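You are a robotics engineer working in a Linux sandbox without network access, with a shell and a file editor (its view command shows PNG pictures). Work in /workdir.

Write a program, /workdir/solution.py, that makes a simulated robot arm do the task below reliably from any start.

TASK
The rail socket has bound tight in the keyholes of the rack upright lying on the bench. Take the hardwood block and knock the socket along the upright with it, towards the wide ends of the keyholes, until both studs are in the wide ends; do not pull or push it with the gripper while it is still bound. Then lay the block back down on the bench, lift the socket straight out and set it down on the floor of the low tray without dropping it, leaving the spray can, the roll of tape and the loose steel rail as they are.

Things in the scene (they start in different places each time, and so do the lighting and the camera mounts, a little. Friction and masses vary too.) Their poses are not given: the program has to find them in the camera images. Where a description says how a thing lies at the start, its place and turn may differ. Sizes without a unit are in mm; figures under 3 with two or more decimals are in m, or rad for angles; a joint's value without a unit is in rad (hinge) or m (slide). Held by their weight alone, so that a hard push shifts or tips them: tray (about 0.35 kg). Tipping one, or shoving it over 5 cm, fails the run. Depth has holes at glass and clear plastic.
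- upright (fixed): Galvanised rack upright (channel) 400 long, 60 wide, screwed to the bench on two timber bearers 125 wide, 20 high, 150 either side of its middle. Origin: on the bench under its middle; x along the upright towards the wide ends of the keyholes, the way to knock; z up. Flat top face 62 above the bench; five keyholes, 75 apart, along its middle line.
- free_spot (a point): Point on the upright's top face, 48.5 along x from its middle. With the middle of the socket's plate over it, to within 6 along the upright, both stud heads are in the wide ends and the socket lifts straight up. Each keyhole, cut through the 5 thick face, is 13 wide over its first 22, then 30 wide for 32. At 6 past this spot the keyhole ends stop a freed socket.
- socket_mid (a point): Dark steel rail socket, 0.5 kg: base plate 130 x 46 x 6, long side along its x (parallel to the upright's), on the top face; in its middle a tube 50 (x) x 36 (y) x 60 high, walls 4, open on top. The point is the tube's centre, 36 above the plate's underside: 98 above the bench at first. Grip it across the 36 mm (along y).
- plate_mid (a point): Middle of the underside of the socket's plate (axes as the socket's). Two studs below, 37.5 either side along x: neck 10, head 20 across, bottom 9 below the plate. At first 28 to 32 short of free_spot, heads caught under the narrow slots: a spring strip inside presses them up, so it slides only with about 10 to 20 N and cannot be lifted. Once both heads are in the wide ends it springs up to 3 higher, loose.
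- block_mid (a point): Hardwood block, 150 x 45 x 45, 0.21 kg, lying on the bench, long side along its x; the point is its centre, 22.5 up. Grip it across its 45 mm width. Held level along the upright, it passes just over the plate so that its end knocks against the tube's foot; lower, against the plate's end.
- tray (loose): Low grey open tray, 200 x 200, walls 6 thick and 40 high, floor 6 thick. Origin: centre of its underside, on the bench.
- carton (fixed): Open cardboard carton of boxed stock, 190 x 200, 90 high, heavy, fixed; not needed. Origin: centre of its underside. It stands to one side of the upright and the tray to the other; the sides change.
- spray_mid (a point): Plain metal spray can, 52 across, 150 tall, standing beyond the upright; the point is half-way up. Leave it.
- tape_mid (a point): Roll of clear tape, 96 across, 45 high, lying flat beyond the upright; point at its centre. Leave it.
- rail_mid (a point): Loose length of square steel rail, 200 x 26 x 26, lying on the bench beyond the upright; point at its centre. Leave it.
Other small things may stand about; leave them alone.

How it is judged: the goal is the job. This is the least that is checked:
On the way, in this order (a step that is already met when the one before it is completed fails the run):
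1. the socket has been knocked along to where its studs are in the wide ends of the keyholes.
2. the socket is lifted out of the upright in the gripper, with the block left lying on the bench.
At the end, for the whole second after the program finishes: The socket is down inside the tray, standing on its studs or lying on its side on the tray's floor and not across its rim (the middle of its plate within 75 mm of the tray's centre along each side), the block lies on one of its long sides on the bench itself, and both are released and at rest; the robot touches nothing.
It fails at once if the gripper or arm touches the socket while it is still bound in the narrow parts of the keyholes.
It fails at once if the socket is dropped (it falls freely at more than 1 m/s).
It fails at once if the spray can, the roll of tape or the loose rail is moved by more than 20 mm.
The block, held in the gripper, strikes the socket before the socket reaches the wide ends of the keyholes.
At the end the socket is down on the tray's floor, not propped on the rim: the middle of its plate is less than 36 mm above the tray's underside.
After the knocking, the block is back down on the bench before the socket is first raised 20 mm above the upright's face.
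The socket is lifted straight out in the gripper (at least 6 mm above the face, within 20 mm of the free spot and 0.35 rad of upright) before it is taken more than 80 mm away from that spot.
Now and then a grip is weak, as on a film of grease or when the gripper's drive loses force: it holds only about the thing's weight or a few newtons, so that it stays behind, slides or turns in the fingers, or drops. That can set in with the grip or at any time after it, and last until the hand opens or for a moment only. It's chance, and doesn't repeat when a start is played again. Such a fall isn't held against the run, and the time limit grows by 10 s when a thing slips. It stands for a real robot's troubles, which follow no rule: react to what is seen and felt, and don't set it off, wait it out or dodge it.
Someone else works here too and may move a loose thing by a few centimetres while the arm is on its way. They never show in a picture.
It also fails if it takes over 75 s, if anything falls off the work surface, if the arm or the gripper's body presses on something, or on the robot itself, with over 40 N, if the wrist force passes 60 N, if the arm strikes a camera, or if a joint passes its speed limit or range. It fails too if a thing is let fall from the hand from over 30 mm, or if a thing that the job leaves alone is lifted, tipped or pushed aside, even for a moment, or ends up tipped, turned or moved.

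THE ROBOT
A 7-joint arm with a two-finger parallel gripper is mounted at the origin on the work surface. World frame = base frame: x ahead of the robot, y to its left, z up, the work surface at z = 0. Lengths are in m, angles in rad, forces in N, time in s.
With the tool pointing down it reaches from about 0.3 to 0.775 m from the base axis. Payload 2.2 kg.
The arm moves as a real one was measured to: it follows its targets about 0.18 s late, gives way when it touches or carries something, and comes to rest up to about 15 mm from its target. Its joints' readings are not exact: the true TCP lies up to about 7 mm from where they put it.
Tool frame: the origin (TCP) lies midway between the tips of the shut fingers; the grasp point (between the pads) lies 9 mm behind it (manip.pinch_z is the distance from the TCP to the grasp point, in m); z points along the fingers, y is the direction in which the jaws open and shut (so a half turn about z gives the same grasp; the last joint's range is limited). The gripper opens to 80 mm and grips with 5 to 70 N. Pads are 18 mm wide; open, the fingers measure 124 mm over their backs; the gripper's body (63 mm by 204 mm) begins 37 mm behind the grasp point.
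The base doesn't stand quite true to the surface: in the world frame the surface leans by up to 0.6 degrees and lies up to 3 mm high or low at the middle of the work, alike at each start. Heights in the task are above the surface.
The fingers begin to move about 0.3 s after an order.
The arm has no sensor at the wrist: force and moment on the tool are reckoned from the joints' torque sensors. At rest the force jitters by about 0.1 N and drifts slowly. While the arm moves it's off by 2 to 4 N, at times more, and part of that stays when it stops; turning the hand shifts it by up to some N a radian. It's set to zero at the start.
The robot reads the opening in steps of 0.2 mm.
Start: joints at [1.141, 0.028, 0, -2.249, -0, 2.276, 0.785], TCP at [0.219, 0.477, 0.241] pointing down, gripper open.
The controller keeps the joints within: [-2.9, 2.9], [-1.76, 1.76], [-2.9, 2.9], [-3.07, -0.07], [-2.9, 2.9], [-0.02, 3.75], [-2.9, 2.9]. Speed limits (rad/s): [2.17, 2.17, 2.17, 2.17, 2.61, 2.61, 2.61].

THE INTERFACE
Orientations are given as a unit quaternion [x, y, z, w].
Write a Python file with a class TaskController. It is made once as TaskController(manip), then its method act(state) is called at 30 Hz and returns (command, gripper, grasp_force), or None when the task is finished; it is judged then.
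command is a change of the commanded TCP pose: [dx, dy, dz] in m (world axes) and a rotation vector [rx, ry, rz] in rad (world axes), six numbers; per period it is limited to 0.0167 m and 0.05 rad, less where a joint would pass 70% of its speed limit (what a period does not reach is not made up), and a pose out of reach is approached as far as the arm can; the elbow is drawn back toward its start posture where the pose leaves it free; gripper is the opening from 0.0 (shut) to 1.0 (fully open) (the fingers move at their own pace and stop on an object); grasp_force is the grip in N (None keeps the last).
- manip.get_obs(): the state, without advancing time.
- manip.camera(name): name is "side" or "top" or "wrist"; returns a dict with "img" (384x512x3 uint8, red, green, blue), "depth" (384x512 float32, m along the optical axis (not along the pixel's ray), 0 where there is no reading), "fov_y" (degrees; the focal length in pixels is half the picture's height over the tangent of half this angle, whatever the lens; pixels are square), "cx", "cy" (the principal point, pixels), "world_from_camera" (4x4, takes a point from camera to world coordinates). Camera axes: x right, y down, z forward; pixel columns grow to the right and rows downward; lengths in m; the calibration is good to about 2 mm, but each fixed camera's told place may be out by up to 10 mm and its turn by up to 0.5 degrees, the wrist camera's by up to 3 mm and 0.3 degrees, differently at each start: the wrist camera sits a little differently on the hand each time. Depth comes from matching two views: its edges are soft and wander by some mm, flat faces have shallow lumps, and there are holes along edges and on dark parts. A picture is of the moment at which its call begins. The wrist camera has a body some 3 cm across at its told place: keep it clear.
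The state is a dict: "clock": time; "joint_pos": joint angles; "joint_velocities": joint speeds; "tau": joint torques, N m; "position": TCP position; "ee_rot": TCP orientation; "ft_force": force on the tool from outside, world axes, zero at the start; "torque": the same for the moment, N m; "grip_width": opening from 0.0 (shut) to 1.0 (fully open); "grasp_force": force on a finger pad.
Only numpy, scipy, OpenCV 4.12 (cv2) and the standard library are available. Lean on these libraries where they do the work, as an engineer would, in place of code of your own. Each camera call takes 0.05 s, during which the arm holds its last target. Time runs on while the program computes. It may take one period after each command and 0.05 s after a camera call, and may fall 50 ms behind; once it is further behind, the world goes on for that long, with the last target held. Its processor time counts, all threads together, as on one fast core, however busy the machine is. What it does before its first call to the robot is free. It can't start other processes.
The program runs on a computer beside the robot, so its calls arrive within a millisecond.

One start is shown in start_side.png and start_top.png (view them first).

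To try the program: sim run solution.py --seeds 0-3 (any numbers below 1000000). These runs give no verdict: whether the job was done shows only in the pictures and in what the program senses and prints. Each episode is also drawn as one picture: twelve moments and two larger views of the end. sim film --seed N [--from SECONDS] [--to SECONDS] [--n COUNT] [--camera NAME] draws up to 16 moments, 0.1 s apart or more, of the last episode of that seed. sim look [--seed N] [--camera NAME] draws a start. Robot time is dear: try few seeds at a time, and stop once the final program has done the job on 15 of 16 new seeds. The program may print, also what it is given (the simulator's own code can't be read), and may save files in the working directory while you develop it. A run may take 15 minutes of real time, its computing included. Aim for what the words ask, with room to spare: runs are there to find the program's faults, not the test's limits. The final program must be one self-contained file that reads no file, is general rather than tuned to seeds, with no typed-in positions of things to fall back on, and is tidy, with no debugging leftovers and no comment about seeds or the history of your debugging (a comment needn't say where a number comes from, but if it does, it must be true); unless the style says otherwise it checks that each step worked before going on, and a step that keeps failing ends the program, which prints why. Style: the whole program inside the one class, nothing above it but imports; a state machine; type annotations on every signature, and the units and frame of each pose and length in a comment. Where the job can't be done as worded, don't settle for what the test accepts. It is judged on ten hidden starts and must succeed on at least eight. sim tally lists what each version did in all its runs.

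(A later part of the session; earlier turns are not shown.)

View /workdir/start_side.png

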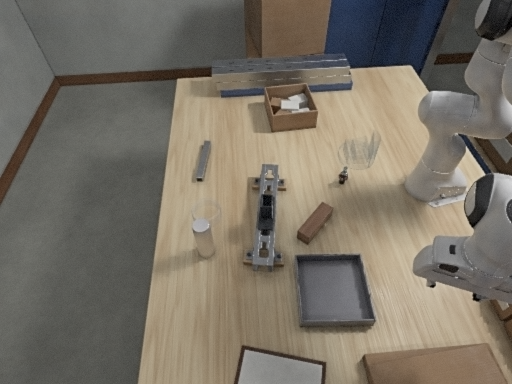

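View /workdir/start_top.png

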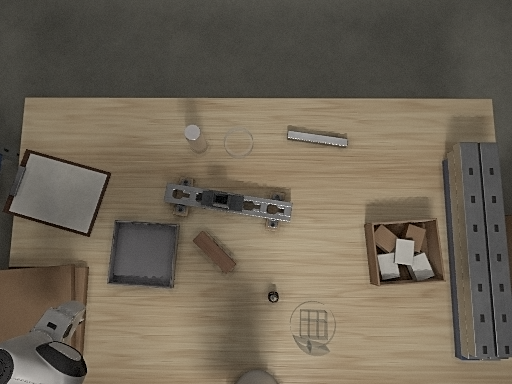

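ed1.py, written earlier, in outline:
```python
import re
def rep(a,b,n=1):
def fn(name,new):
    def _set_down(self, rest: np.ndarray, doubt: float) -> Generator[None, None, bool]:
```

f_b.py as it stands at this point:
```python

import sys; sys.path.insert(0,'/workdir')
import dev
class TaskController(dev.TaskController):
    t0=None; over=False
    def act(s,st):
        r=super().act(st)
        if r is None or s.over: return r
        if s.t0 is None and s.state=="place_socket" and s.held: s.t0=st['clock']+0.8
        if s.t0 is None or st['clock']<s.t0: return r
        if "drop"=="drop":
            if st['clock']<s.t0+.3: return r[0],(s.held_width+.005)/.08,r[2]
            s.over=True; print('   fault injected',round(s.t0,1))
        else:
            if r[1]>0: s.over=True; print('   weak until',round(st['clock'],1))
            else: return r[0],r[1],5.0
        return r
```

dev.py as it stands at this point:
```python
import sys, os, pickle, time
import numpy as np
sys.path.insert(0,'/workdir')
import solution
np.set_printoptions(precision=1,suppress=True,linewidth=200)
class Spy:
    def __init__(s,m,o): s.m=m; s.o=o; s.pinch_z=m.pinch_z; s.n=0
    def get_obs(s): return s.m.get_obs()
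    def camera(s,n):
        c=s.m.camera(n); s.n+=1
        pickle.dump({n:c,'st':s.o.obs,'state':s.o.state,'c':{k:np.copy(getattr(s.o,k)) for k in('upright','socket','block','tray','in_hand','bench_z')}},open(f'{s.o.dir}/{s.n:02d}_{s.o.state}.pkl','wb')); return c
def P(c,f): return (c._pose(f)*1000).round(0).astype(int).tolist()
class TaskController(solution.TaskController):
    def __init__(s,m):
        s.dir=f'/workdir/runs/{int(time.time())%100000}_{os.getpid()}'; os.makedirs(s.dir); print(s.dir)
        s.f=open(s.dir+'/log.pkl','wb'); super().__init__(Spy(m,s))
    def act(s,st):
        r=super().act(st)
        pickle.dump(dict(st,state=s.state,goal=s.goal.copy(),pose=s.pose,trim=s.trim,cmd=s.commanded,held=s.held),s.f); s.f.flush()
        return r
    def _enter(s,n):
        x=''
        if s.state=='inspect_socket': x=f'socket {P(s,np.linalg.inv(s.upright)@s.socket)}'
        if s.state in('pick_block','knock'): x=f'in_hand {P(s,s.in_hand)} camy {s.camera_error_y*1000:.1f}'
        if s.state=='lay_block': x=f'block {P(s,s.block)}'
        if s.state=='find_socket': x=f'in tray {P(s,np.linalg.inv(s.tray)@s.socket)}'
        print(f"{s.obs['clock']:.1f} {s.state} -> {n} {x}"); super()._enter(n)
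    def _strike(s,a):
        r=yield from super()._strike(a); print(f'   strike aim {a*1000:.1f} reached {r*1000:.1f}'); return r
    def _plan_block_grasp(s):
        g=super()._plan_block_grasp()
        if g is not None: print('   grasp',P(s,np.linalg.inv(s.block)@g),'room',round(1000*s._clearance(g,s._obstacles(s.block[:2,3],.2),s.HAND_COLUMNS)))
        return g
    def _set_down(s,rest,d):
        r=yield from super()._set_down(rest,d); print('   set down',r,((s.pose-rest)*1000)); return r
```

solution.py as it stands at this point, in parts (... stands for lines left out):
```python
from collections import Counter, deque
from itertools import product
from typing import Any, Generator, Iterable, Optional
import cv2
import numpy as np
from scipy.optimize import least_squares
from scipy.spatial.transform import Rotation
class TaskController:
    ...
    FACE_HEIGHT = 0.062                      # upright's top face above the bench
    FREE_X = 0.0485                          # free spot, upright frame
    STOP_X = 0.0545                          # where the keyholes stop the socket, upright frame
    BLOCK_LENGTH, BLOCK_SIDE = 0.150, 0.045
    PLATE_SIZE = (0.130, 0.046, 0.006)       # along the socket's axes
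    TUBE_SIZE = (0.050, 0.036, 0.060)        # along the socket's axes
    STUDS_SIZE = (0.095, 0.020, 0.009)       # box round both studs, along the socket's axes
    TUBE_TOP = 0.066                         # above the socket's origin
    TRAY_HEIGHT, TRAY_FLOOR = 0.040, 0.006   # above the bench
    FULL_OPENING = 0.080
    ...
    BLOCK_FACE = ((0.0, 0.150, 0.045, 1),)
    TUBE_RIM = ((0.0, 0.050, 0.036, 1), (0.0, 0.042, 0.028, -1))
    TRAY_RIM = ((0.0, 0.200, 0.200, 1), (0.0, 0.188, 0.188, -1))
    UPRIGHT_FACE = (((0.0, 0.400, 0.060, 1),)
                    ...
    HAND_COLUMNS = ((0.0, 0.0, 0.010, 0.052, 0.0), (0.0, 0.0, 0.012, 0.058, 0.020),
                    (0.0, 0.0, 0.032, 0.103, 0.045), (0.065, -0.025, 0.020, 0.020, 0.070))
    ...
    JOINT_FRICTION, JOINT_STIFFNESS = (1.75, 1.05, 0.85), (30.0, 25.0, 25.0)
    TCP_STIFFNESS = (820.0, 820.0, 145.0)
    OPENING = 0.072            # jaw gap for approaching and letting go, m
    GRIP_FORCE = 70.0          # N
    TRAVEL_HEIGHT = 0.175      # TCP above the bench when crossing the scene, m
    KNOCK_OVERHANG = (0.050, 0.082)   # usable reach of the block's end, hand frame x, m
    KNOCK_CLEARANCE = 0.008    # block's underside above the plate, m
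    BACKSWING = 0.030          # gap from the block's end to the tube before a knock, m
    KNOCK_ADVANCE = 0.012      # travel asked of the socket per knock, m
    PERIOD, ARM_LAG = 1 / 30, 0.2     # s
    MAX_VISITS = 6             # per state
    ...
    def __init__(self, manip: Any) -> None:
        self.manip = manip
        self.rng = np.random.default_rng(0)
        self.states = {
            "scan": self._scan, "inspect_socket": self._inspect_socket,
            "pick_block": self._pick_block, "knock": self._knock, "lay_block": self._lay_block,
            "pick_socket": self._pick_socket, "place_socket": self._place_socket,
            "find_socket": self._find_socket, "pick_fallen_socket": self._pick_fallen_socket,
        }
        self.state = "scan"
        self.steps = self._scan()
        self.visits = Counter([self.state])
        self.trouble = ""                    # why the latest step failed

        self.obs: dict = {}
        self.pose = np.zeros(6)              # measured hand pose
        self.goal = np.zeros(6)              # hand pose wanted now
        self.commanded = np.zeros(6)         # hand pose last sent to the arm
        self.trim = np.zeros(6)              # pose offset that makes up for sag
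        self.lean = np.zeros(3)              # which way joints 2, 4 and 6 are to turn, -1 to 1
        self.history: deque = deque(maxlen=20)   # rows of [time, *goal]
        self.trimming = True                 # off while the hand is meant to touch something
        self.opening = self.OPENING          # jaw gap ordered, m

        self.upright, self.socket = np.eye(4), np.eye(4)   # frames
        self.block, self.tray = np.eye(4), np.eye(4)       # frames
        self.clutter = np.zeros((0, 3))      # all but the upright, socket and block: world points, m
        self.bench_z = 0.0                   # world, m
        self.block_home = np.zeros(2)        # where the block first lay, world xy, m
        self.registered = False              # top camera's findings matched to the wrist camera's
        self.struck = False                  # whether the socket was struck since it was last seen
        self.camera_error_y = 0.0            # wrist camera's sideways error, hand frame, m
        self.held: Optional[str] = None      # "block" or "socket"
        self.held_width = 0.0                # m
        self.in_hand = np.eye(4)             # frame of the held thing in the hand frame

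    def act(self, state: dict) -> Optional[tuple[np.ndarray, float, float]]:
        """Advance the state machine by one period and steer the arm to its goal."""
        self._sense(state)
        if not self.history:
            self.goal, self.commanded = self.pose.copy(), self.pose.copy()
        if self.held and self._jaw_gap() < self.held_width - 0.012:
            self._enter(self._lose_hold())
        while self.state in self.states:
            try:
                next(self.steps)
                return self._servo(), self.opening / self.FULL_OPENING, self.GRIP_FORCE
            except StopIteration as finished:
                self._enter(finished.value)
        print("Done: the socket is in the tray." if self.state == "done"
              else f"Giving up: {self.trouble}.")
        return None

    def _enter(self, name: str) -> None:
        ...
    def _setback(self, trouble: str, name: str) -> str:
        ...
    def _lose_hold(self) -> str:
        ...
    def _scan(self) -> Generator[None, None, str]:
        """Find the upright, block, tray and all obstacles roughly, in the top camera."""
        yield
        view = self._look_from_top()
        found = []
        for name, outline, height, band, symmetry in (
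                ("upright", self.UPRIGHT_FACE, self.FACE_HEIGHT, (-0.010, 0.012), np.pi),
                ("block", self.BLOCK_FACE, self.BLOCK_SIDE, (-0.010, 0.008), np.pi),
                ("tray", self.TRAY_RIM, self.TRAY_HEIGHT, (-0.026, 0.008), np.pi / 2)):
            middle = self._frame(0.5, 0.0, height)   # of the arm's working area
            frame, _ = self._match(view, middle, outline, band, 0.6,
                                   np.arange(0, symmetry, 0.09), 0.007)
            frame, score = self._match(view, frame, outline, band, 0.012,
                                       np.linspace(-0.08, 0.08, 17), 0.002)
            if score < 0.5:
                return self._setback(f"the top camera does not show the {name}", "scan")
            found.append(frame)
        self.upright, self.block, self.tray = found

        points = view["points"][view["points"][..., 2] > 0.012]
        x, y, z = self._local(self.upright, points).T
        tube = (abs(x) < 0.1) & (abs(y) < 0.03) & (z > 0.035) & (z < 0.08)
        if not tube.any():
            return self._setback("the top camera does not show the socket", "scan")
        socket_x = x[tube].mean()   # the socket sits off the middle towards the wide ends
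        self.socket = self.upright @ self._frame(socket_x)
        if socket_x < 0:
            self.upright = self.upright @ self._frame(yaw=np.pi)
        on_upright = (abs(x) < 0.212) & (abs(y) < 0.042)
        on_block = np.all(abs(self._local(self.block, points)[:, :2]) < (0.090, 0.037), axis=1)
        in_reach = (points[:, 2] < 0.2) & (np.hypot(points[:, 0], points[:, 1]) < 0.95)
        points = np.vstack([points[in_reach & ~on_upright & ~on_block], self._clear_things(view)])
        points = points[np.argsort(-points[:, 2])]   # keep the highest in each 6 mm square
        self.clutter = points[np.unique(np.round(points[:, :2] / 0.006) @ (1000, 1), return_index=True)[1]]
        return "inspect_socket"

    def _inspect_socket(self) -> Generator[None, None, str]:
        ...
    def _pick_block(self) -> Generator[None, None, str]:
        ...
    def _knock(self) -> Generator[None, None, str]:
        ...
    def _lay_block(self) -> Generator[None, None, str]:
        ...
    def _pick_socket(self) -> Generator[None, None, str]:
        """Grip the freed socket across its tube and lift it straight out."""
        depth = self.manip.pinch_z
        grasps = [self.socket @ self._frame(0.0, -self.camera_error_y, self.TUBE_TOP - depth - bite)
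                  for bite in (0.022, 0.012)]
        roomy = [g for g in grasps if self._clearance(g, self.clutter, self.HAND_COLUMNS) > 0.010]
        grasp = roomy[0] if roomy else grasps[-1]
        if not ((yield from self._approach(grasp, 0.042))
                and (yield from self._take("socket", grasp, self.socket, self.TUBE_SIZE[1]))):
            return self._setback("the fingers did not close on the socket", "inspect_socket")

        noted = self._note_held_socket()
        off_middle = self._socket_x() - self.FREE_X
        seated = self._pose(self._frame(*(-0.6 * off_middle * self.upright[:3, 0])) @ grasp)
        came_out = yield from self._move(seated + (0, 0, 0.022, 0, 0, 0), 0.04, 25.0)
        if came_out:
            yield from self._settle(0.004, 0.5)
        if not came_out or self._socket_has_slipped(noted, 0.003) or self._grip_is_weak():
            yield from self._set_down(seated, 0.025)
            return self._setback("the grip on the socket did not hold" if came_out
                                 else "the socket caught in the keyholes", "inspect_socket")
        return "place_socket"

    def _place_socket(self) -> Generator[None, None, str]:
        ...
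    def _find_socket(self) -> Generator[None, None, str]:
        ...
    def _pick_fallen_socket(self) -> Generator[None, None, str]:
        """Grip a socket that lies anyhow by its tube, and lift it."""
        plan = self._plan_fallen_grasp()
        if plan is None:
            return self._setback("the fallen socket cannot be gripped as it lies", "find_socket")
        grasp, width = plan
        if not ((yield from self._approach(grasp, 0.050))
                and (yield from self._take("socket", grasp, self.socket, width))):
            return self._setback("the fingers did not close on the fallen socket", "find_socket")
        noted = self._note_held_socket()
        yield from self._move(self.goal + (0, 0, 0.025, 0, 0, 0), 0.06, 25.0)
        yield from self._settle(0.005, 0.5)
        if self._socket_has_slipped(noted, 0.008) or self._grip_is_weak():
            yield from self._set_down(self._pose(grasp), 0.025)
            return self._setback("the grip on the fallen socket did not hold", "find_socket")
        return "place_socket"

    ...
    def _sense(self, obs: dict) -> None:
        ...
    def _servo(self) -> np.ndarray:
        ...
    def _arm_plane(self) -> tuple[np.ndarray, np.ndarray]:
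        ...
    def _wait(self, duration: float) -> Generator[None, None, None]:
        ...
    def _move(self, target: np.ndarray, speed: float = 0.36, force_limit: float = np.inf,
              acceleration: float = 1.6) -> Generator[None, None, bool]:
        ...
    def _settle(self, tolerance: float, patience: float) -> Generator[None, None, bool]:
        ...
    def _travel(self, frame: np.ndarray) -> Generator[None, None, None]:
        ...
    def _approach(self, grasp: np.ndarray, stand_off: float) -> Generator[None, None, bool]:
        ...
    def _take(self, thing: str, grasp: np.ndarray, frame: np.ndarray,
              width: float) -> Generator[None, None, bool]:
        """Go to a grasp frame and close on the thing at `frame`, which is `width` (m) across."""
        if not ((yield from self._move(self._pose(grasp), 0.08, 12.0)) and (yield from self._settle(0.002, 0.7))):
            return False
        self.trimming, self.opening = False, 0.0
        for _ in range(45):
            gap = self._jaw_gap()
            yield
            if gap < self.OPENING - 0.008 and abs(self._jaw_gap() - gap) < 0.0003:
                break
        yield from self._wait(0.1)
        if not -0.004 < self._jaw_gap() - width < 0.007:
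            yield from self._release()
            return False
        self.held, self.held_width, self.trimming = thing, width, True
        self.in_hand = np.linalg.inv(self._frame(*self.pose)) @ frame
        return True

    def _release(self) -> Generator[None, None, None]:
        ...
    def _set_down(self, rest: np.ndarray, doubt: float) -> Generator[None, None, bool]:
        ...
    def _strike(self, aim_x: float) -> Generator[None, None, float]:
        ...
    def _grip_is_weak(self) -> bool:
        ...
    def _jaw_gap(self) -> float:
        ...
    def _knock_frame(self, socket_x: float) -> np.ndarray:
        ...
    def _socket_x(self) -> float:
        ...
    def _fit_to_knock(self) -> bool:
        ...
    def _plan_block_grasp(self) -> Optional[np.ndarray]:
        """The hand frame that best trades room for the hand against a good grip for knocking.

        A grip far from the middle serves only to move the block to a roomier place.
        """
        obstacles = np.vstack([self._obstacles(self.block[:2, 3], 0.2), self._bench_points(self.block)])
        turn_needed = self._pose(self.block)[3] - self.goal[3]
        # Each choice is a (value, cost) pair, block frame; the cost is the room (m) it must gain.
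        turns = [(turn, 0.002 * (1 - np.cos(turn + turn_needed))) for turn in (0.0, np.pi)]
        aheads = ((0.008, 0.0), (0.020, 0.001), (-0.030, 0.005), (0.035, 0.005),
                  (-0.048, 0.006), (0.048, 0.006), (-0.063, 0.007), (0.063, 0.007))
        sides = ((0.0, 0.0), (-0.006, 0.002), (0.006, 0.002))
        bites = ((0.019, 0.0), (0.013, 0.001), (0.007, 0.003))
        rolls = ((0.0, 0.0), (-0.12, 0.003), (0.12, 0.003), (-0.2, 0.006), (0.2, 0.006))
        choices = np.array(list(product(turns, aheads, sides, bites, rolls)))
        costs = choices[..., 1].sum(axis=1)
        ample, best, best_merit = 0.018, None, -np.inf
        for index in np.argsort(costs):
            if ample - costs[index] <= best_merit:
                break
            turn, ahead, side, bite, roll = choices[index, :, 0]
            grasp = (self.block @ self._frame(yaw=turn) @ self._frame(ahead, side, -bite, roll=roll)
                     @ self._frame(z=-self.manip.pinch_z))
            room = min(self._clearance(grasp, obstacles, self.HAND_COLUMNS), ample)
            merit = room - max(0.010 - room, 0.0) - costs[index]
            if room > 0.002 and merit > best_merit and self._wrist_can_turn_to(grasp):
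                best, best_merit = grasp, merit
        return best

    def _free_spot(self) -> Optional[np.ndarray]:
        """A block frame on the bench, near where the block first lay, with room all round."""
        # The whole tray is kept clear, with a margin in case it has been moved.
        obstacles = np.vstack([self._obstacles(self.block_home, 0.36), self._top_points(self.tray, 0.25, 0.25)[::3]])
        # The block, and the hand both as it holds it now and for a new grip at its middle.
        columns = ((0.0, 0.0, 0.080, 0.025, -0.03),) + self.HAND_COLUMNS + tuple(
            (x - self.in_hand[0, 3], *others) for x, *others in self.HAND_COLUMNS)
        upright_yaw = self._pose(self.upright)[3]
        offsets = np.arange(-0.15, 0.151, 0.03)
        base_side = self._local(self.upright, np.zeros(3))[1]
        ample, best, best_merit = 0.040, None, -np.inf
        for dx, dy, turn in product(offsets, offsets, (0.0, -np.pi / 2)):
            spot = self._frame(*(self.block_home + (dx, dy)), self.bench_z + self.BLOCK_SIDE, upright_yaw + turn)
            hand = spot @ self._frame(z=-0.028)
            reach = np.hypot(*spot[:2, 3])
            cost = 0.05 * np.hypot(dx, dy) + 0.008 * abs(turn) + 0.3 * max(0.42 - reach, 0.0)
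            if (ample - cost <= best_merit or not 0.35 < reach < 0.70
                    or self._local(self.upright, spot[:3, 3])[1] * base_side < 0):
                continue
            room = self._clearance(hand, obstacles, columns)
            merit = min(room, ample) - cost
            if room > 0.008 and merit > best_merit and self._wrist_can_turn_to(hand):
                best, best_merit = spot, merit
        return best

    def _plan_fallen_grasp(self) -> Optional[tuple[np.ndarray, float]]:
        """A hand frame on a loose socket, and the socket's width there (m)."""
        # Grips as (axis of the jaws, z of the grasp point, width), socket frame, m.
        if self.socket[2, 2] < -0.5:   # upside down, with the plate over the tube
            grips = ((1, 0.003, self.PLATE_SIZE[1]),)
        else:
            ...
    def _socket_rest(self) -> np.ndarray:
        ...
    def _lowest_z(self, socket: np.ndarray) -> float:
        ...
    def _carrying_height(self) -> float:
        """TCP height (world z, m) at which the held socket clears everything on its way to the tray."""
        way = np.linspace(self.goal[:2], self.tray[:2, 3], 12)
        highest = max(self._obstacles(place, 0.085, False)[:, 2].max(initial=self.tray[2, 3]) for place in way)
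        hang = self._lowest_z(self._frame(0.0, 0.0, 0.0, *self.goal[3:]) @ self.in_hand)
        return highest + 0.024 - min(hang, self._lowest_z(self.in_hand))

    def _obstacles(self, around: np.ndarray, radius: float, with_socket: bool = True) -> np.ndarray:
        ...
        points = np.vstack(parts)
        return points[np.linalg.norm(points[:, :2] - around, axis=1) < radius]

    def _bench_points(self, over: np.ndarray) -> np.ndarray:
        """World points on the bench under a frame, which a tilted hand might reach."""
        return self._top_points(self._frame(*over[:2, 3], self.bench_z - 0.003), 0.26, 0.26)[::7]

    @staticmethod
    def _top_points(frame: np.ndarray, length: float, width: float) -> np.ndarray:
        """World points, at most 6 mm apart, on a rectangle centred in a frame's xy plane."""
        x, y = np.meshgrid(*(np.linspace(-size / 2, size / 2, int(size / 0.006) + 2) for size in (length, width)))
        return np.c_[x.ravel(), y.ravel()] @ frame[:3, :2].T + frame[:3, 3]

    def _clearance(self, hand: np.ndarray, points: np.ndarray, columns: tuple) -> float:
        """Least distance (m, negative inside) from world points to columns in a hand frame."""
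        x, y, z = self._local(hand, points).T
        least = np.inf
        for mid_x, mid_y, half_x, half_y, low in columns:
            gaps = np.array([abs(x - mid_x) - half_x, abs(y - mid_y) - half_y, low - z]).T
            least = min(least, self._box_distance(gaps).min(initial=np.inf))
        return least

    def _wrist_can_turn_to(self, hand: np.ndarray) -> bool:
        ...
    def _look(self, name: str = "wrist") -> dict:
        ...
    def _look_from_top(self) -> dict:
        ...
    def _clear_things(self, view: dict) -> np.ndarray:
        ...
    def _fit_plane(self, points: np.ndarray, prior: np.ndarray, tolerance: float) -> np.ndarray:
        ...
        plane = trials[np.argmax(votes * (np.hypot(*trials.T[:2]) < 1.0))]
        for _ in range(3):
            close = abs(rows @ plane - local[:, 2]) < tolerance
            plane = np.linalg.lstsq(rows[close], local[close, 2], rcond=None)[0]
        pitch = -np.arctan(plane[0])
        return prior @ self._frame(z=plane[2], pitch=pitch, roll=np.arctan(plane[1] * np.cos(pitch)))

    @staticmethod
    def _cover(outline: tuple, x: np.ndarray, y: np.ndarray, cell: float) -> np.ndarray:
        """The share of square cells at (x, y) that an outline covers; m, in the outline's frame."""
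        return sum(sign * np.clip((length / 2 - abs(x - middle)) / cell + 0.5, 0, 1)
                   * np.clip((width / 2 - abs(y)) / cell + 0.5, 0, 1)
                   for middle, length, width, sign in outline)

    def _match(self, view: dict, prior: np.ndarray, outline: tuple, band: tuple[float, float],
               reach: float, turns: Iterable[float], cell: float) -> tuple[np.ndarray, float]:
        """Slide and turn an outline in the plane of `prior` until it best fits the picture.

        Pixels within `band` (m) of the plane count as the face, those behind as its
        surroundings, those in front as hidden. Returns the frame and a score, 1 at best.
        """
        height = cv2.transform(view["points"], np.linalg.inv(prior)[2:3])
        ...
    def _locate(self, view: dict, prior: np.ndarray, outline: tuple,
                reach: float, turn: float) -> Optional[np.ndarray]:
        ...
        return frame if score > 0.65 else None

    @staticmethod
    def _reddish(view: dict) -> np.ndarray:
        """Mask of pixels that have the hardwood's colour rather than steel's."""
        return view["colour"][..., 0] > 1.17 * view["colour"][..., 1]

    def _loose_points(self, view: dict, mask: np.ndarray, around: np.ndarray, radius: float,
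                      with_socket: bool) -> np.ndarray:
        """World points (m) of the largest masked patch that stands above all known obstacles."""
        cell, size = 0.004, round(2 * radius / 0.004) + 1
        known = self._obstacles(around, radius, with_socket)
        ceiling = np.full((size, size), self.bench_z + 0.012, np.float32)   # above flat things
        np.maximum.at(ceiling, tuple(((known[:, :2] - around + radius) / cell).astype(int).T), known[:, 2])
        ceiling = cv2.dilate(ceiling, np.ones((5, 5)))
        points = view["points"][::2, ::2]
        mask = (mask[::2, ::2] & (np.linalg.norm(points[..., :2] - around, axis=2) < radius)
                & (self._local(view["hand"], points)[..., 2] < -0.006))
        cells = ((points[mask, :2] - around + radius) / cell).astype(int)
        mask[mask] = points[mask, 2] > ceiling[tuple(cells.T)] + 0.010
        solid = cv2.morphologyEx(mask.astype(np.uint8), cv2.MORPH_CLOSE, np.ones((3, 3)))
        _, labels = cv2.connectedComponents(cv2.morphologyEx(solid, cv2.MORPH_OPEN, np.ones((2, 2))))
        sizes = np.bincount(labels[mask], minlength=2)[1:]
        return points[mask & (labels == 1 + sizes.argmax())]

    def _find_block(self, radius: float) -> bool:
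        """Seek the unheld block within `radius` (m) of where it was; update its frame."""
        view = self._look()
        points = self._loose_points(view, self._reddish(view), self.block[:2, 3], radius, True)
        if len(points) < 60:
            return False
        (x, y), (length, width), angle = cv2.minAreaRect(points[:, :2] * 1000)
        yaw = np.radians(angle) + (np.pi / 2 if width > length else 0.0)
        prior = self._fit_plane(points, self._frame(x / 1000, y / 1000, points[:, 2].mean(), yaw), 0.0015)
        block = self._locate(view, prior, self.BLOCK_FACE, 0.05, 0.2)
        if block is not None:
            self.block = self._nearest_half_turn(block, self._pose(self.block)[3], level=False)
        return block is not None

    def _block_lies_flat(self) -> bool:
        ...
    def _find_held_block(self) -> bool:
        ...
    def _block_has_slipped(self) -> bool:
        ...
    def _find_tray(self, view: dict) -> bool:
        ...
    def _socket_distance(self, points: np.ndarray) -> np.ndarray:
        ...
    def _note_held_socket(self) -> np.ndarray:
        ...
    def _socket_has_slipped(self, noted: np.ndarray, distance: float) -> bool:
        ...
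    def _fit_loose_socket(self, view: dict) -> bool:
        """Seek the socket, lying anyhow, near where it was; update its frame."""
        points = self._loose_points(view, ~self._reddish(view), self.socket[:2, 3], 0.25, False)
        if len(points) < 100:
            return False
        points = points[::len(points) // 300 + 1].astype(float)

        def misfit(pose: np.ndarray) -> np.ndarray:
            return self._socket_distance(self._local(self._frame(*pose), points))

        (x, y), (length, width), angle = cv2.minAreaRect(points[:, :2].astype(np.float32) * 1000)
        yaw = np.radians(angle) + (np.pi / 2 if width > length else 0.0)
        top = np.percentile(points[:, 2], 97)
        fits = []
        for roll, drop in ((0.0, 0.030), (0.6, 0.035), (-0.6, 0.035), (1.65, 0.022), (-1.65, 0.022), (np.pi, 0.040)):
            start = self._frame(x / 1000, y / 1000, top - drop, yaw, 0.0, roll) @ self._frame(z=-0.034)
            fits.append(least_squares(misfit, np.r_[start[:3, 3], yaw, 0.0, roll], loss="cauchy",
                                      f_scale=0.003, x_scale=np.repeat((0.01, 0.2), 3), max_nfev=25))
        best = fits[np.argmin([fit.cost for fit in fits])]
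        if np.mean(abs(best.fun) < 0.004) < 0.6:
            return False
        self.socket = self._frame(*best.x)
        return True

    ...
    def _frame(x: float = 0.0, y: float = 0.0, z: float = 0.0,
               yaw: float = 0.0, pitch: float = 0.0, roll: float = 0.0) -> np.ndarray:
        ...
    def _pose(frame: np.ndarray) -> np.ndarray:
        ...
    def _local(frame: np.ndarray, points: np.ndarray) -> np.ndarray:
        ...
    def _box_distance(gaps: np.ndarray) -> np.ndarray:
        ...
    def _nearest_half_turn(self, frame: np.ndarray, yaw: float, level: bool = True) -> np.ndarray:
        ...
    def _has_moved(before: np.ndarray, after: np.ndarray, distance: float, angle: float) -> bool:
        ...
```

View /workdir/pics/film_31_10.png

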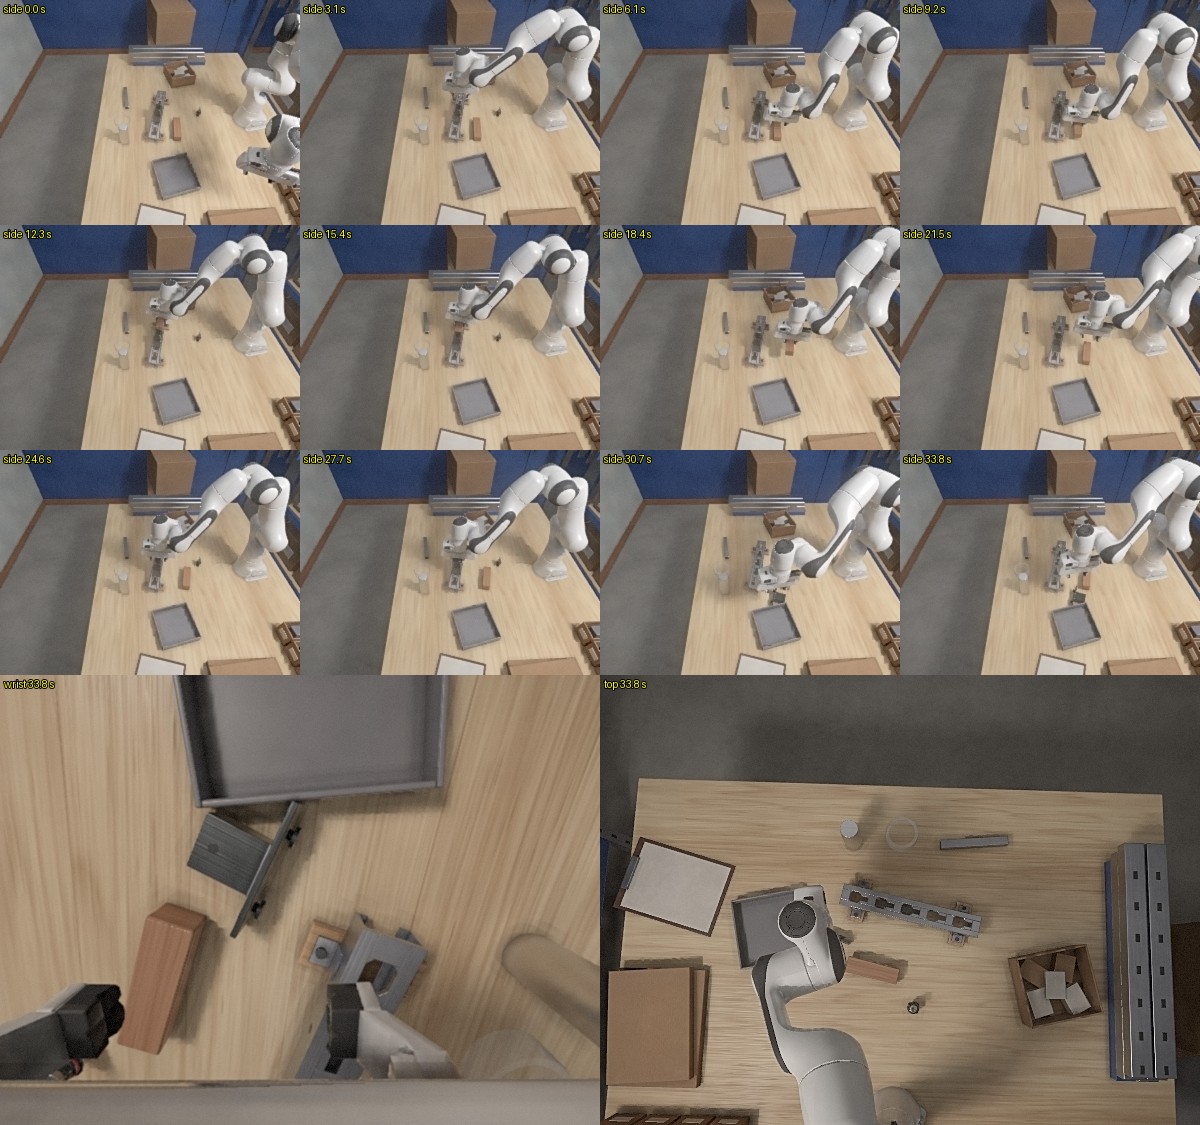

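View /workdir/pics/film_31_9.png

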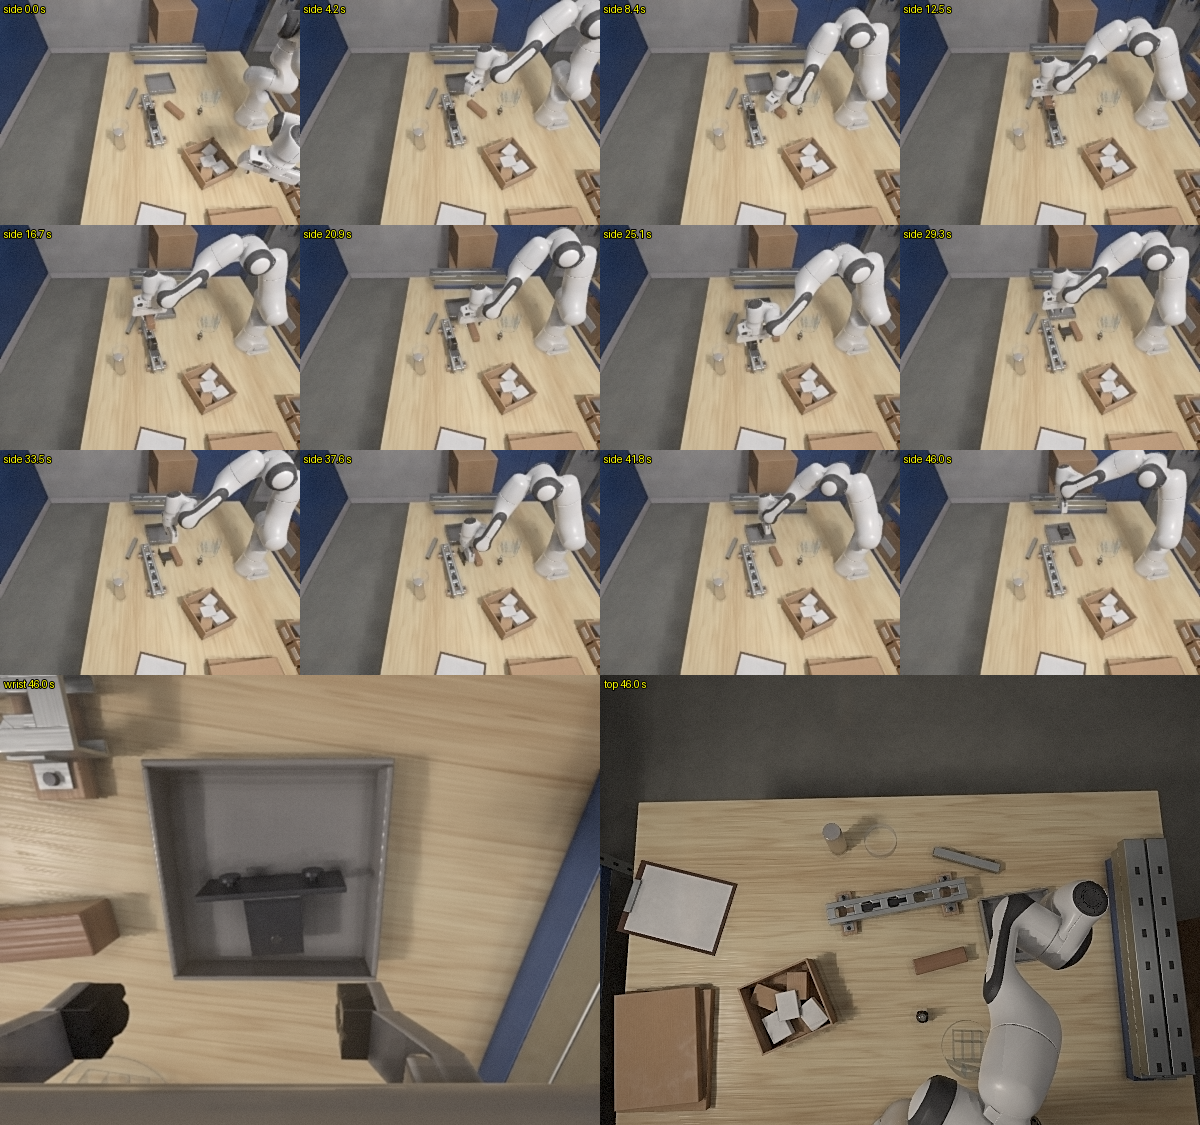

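```bash
cd /workdir; cat > ed7.py <<'E'
import ed1,re
from ed1 import rep,fn
ed1.s=re.sub(r'    # Fingertips, fingers, body and camera as upward.*?\n\n','',ed1.s,flags=re.S,count=1)
rep('''    def _clearance(self''','''    @staticmethod
    def _hand_columns(opening: float) -> tuple:
        """Fingertips, fingers, body and camera as upward columns, at a jaw gap (m).

        Each is (middle x, middle y, half x, half y, lowest z), hand frame, m.
        """
        return ((0.0, 0.0, 0.010, opening / 2 + 0.016, 0.0), (0.0, 0.0, 0.012, opening / 2 + 0.022, 0.020),
                (0.0, 0.0, 0.032, 0.103, 0.045), (0.065, -0.025, 0.020, 0.020, 0.070))

    def _clearance(self''')
rep('''        columns = ((0.0, 0.0, 0.080, 0.025, -0.03),) + self.HAND_COLUMNS + tuple(
            (x - self.in_hand[0, 3], *others) for x, *others in self.HAND_COLUMNS)
''','''        columns = self._hand_columns(self.OPENING)
        columns += (*((x - self.in_hand[0, 3], *others) for x, *others in columns), (0.0, 0.0, 0.080, 0.025, -0.03))
''')
fn('_plan_fallen_grasp','''
    def _plan_fallen_grasp(self) -> Optional[tuple[np.ndarray, float, float]]:
        """A hand frame on a loose socket, the socket's width there and the jaw gap to come with (m)."""
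        # Grips as (axis of the jaws, grasp point's x and z, width, cost as room), socket frame, m.
        if self.socket[2, 2] < -0.5:   # upside down, with the plate over the tube
            grips = [(1, 0.0, 0.003, self.PLATE_SIZE[1], 0.0)]
        else:
            grips = [(0, 0.0, 0.044, self.TUBE_SIZE[0], 0.0), (1, 0.0, 0.044, self.TUBE_SIZE[1], 0.0)]
        if abs(self.socket[2, 2]) < 0.4:   # on its side: also by the tube's foot or an end of the plate
            grips += [(0, 0.0, 0.026, self.TUBE_SIZE[0], 0.0)]
            grips += [(2, x, 0.003, self.PLATE_SIZE[2], 0.008) for x in (-0.057, 0.057)]
        obstacles = np.vstack([self._obstacles(self.socket[:2, 3], 0.25, "socket"), self._bench_points(self.socket)])
        best, best_merit = None, -np.inf
        for (axis, x, z, width, cost), sign, lift, play in product(grips, (1, -1), (0.0, 0.008, 0.014), (0.024, 0.014)):
            jaws = sign * self.socket[:3, axis]
            if abs(jaws[2]) > 0.65 or (lift > 0.008 and abs(self.socket[2, 2]) > 0.4):
                continue
            up = (0, 0, 1) - jaws[2] * jaws
            up /= np.linalg.norm(up)
            grasp = self.socket @ self._frame(x, 0.0, z)
            grasp[:3, :3] = np.c_[np.cross(jaws, up), jaws, up]
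            grasp = grasp @ self._frame(z=lift - self.manip.pinch_z)
            room = self._clearance(grasp, obstacles, self._hand_columns(width + play))
            merit = (min(room, 0.010) - cost - 0.02 * abs(jaws[2]) - 0.2 * lift + 0.2 * play
                     - 0.001 * abs(self._pose(grasp)[3] - self.goal[3]))
            if room > -0.002 and self._wrist_can_turn_to(grasp) and merit > best_merit:
                best, best_merit = (grasp, width, width + play), merit
        return best
''')
rep("        grasp, width = plan\n","        grasp, width, self.opening = plan\n")
rep("self.HAND_COLUMNS","self._hand_columns(self.OPENING)",2)
rep("self._jaw_gap() < self.held_width - 0.012","self._jaw_gap() < 0.75 * self.held_width")
rep('''        self.trimming, self.opening = False, 0.0
''','''        open_gap = self._jaw_gap()
        self.trimming, self.opening = False, 0.0
''')
rep("gap < self.OPENING - 0.008 and","gap < open_gap - 0.004 and")
fn('_obstacles','''
    def _obstacles(self, around: np.ndarray, radius: float, wanted: str) -> np.ndarray:
        """World points (m) within `radius` of a world xy, on all but the wanted "block" or "socket"."""
        parts = [self.clutter, self._top_points(self.upright, *self.UPRIGHT_FACE[0][1:3])]
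        parts += [self._top_points(self.tray @ self._frame(yaw=k * np.pi / 2) @ self._frame(y=0.097), 0.2, 0.006)
                  for k in range(4)]
        if wanted == "block":   # the socket, with a little to spare as it must not be touched
            parts += [self._top_points(self.socket @ self._frame(z=0.008), *self.PLATE_SIZE[:2]),
                      self._top_points(self.socket @ self._frame(z=self.TUBE_TOP), 0.056, 0.042)]
        else:
            parts += [self._top_points(self.block, self.BLOCK_LENGTH, self.BLOCK_SIDE)]
        points = np.vstack(parts)
        return points[np.linalg.norm(points[:, :2] - around, axis=1) < radius]
''')
rep("self._obstacles(self.block[:2, 3], 0.2)",'self._obstacles(self.block[:2, 3], 0.22, "block")')
rep("self._obstacles(self.block_home, 0.36),",'self._obstacles(self.block_home, 0.36, "block"),\n                              ')
rep("self._obstacles(place, 0.085, False)",'self._obstacles(place, 0.085, "socket")')
rep('''    def _loose_points(self, view: dict, mask: np.ndarray, around: np.ndarray, radius: float,
                      with_socket: bool) -> np.ndarray:
        """World points (m) of the largest masked patch that stands above all known obstacles."""
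''','''    def _loose_points(self, view: dict, wanted: str, around: np.ndarray, radius: float) -> np.ndarray:
        """World points (m) of the largest patch in the wanted thing's colour above all known obstacles."""
''')
rep("self._obstacles(around, radius, with_socket)","self._obstacles(around, radius, wanted)")
rep('''        mask = (mask[::2, ::2] & (np.linalg.norm(points[..., :2] - around, axis=2) < radius)
''','''        mask = ((self._reddish(view)[::2, ::2] == (wanted == "block"))
                & (np.linalg.norm(points[..., :2] - around, axis=2) < radius)
''')
rep("self._loose_points(view, self._reddish(view), self.block[:2, 3], radius, True)",'self._loose_points(view, "block", self.block[:2, 3], radius)')
rep("self._loose_points(view, ~self._reddish(view), self.socket[:2, 3], 0.25, False)",'self._loose_points(view, "socket", self.socket[:2, 3], 0.25)')
rep('''        in_reach = (points''','''        on_tray = np.all(abs(self._local(self.tray, points)[:, :2]) < 0.112, axis=1) & (points[:, 2] < 0.05)
        in_reach = (points''')
rep("in_reach & ~on_upright & ~on_block]","in_reach & ~(on_upright | on_block | on_tray)]")
rep("# all but the upright, socket and block: world points, m","# world points on everything else, m")
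open('solution.py','w').write(ed1.s)
E
python3 ed7.py; sed -i 's/s._obstacles(s.block\[:2,3\],.2),s.HAND_COLUMNS/s._obstacles(s.block[:2,3],.2,"block"),s._hand_columns(.072)/' dev.py
cat >> dev.py <<'E'
    def _plan_fallen_grasp(s):
        g=super()._plan_fallen_grasp()
        if g is not None: print('   fallen grasp',P(s,np.linalg.inv(s.socket)@g[0]),g[1:],'room',round(1000*s._clearance(g[0],s._obstacles(s.socket[:2,3],.2,"socket"),s._hand_columns(g[2]))))
        return g
E
sed -i 's/c._obstacles(c.block_home,\.\([34]\)),c.HAND_COLUMNS/c._obstacles(c.block_home,.\1,"block"),c._hand_columns(.072)/g' off1.py; OMP_NUM_THREADS=1 python3 off1.py | head -6; sim run f_b.py --seeds 10-12
```

```text
data/seed0.pkl inspect_socket [0.75, 0.83, 0.88] U [ 0.6  -0.    1.28] sx 0.0206 B [-0.039  0.161  0.34 ] T [ 0.528 -0.418  1.4  ] [0.09 0.   0.02]
     grasp [-0.008  0.    -0.028  3.142  0.     0.   ] room 0.0206  spot [0.434 0.069 1.28 ] 0.044 6209
data/seed1.pkl inspect_socket [0.74, 0.9, 0.88] U [0.696 0.074 1.84 ] sx 0.0186 B [-0.016  0.221  1.12 ] T [ 0.542  0.408 -0.02 ] [0.08 0.   0.02]
     grasp [-0.008  0.    -0.028  3.142  0.     0.   ] room 0.0869  spot [0.488 0.    1.84 ] 0.054 6402
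data/seed10.pkl inspect_socket [0.73, 0.88, 0.86] U [ 0.563 -0.031  1.35 ] sx 0.0175 B [0.081 0.13  0.11 ] T [0.503 0.361 0.2  ] [0.08 0.01 0.03]
     grasp [ 0.008 -0.001 -0.016  0.     0.    -0.12 ] room 0.0179  spot [0.394 0.077 1.35 ] 0.056 6314
seed 10: ran (46.47 s, 0.27 s of it while the program computed)
  peaks (forces smoothed over 0.04 s; joint_speed as a share of its limit): {'wrist_N': 10.11, 'joint_speed': 0.57}
  printed:
    /workdir/runs/15703_2290
    0.0 scan -> inspect_socket 
    2.9 inspect_socket -> pick_block socket [19, -1, 0, 12, 0, 0]
       grasp [8, -1, -16, 0, 0, -120] room 19
    9.2 pick_block -> knock in_hand [-5, 0, 14, -12, -6, 116] camy 0.6
       strike aim 35.0 reached 31.5
       strike aim 47.2 reached 46.0
       strike aim 53.4 reached 54.0
    16.3 knock -> lay_block in_hand [-5, -1, 14, 12, -7, 120] camy 0.6
       set down True [-1.9 -0.3 -3.8  0.9  1.4 -2.7]
    21.4 lay_block -> inspect_socket block [397, 65, 49, 1363, -1, -1]
    22.9 inspect_socket -> pick_socket socket [53, 0, 3, 35, 0, 0]
    27.8 pick_socket -> place_socket 
       fault injected 28.6
    29.4 s: the socket slipped out of the fingers; next: find_socket
    29.4 place_socket -> find_socket 
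    31.2 s: the socket is not on the tray's floor; next: pick_fallen_socket
    31.2 find_socket -> pick_fallen_socket in tray [-9, -181, -24, 1287, 4, -585]
       fallen grasp [0, 5, 37, 1571, -585, 0] (0.05, 0.07400000000000001) room 21
    37.8 pick_fallen_socket -> place_socket 
       set down True [-1.   0.4 -2.7 -1.8 -2.  -1. ]
    43.1 place_socket -> find_socket 
    45.0 find_socket -> done in tray [2, 5, -24, 1549, 6, -17]
    Done: the socket is in the tray.
seed 11: ran (45.78 s, 0.28 s of it while the program computed)
  peaks (forces smoothed over 0.04 s; joint_speed as a share of its limit): {'wrist_N': 9.1, 'joint_speed': 0.5}
  printed:
    /workdir/runs/15703_2291
    0.0 scan -> inspect_socket 
    2.9 inspect_socket -> pick_block socket [17, 1, 0, 12, 0, 0]
       grasp [8, 6, -16, 0, 0, 0] room 13
    8.8 pick_block -> knock in_hand [-7, -2, 14, 23, -1, 11] camy -1.8
       strike aim 33.0 reached 28.9
       strike aim 45.0 reached 41.3
       strike aim 55.3 reached 55.2
    15.9 knock -> lay_block in_hand [-7, -2, 14, 12, 0, 10] camy -1.8
       set down True [-2.  -0.7 -5.6  2.2  1.3 -4. ]
    21.4 lay_block -> inspect_socket block [361, 143, 49, 1309, -2, -10]
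    23.0 inspect_socket -> pick_socket socket [54, 1, 3, 12, 0, 0]
    28.0 pick_socket -> place_socket 
       fault injected 28.8
    29.6 s: the socket slipped out of the fingers; next: find_socket
    29.6 place_socket -> find_socket 
    31.4 s: the socket is not on the tray's floor; next: pick_fallen_socket
    31.4 find_socket -> pick_fallen_socket in tray [-75, -238, -16, 1856, 8, -1669]
       fallen grasp [0, -5, 25, 1571, 1473, 3142] (0.05, 0.07400000000000001) room 12
    38.0 pick_fallen_socket -> place_socket 
       set down True [ 1.   1.   0.1  0.5 -2.3  4.8]
    43.0 place_socket -> find_socket 
    44.4 find_socket -> done in tray [3, 1, -9, 1572, 4, -1696]
    Done: the socket is in the tray.
seed 12: ran (43.43 s, 0.29 s of it while the program computed)
  peaks (forces smoothed over 0.04 s; joint_speed as a share of its limit): {'wrist_N': 10.8, 'joint_speed': 0.53}
  printed:
    /workdir/runs/15703_2292
    0.0 scan -> inspect_socket 
    2.9 inspect_socket -> pick_block socket [18, -1, 0, 0, 0, 0]
       grasp [8, 0, -28, 0, 0, 0] room 27
    9.0 pick_block -> knock in_hand [-9, -1, 26, -12, 4, 2] camy -1.0
       strike aim 34.0 reached 29.6
       strike aim 45.9 reached 44.4
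       strike aim 53.8 reached 55.3
    16.0 knock -> lay_block in_hand [-10, -1, 26, -12, 3, 4] camy -1.0
       set down True [-2.1 -0.7 -3.8  1.9  3.3  0.1]
    21.2 lay_block -> inspect_socket block [449, 72, 51, 1367, 0, -4]
    22.8 inspect_socket -> pick_socket socket [55, 1, 3, 35, 0, 0]
    27.7 pick_socket -> place_socket 
       fault injected 28.5
    29.3 s: the socket slipped out of the fingers; next: find_socket
    29.3 place_socket -> find_socket 
    31.1 s: the socket is not on the tray's floor; next: pick_fallen_socket
    31.1 find_socket -> pick_fallen_socket in tray [168, 393, 29, 1341, 13, -4]
       fallen grasp [0, 0, 35, 0, -13, 0] (0.036, 0.06) room 43
    35.3 pick_fallen_socket -> place_socket 
       set down True [  1.5  -0.3   0.8   0.7  -0.3 -11.8]
    40.7 place_socket -> find_socket 
    42.0 find_socket -> done in tray [2, -3, -24, 1574, 40, 29]
    Done: the socket is in the tray.
seed 10 drawn, picture: /workdir/pics/film_34_10.png
seed 11 drawn, picture: /workdir/pics/film_34_11.png
seed 12 drawn, picture: /workdir/pics/film_34_12.png
3 run
```

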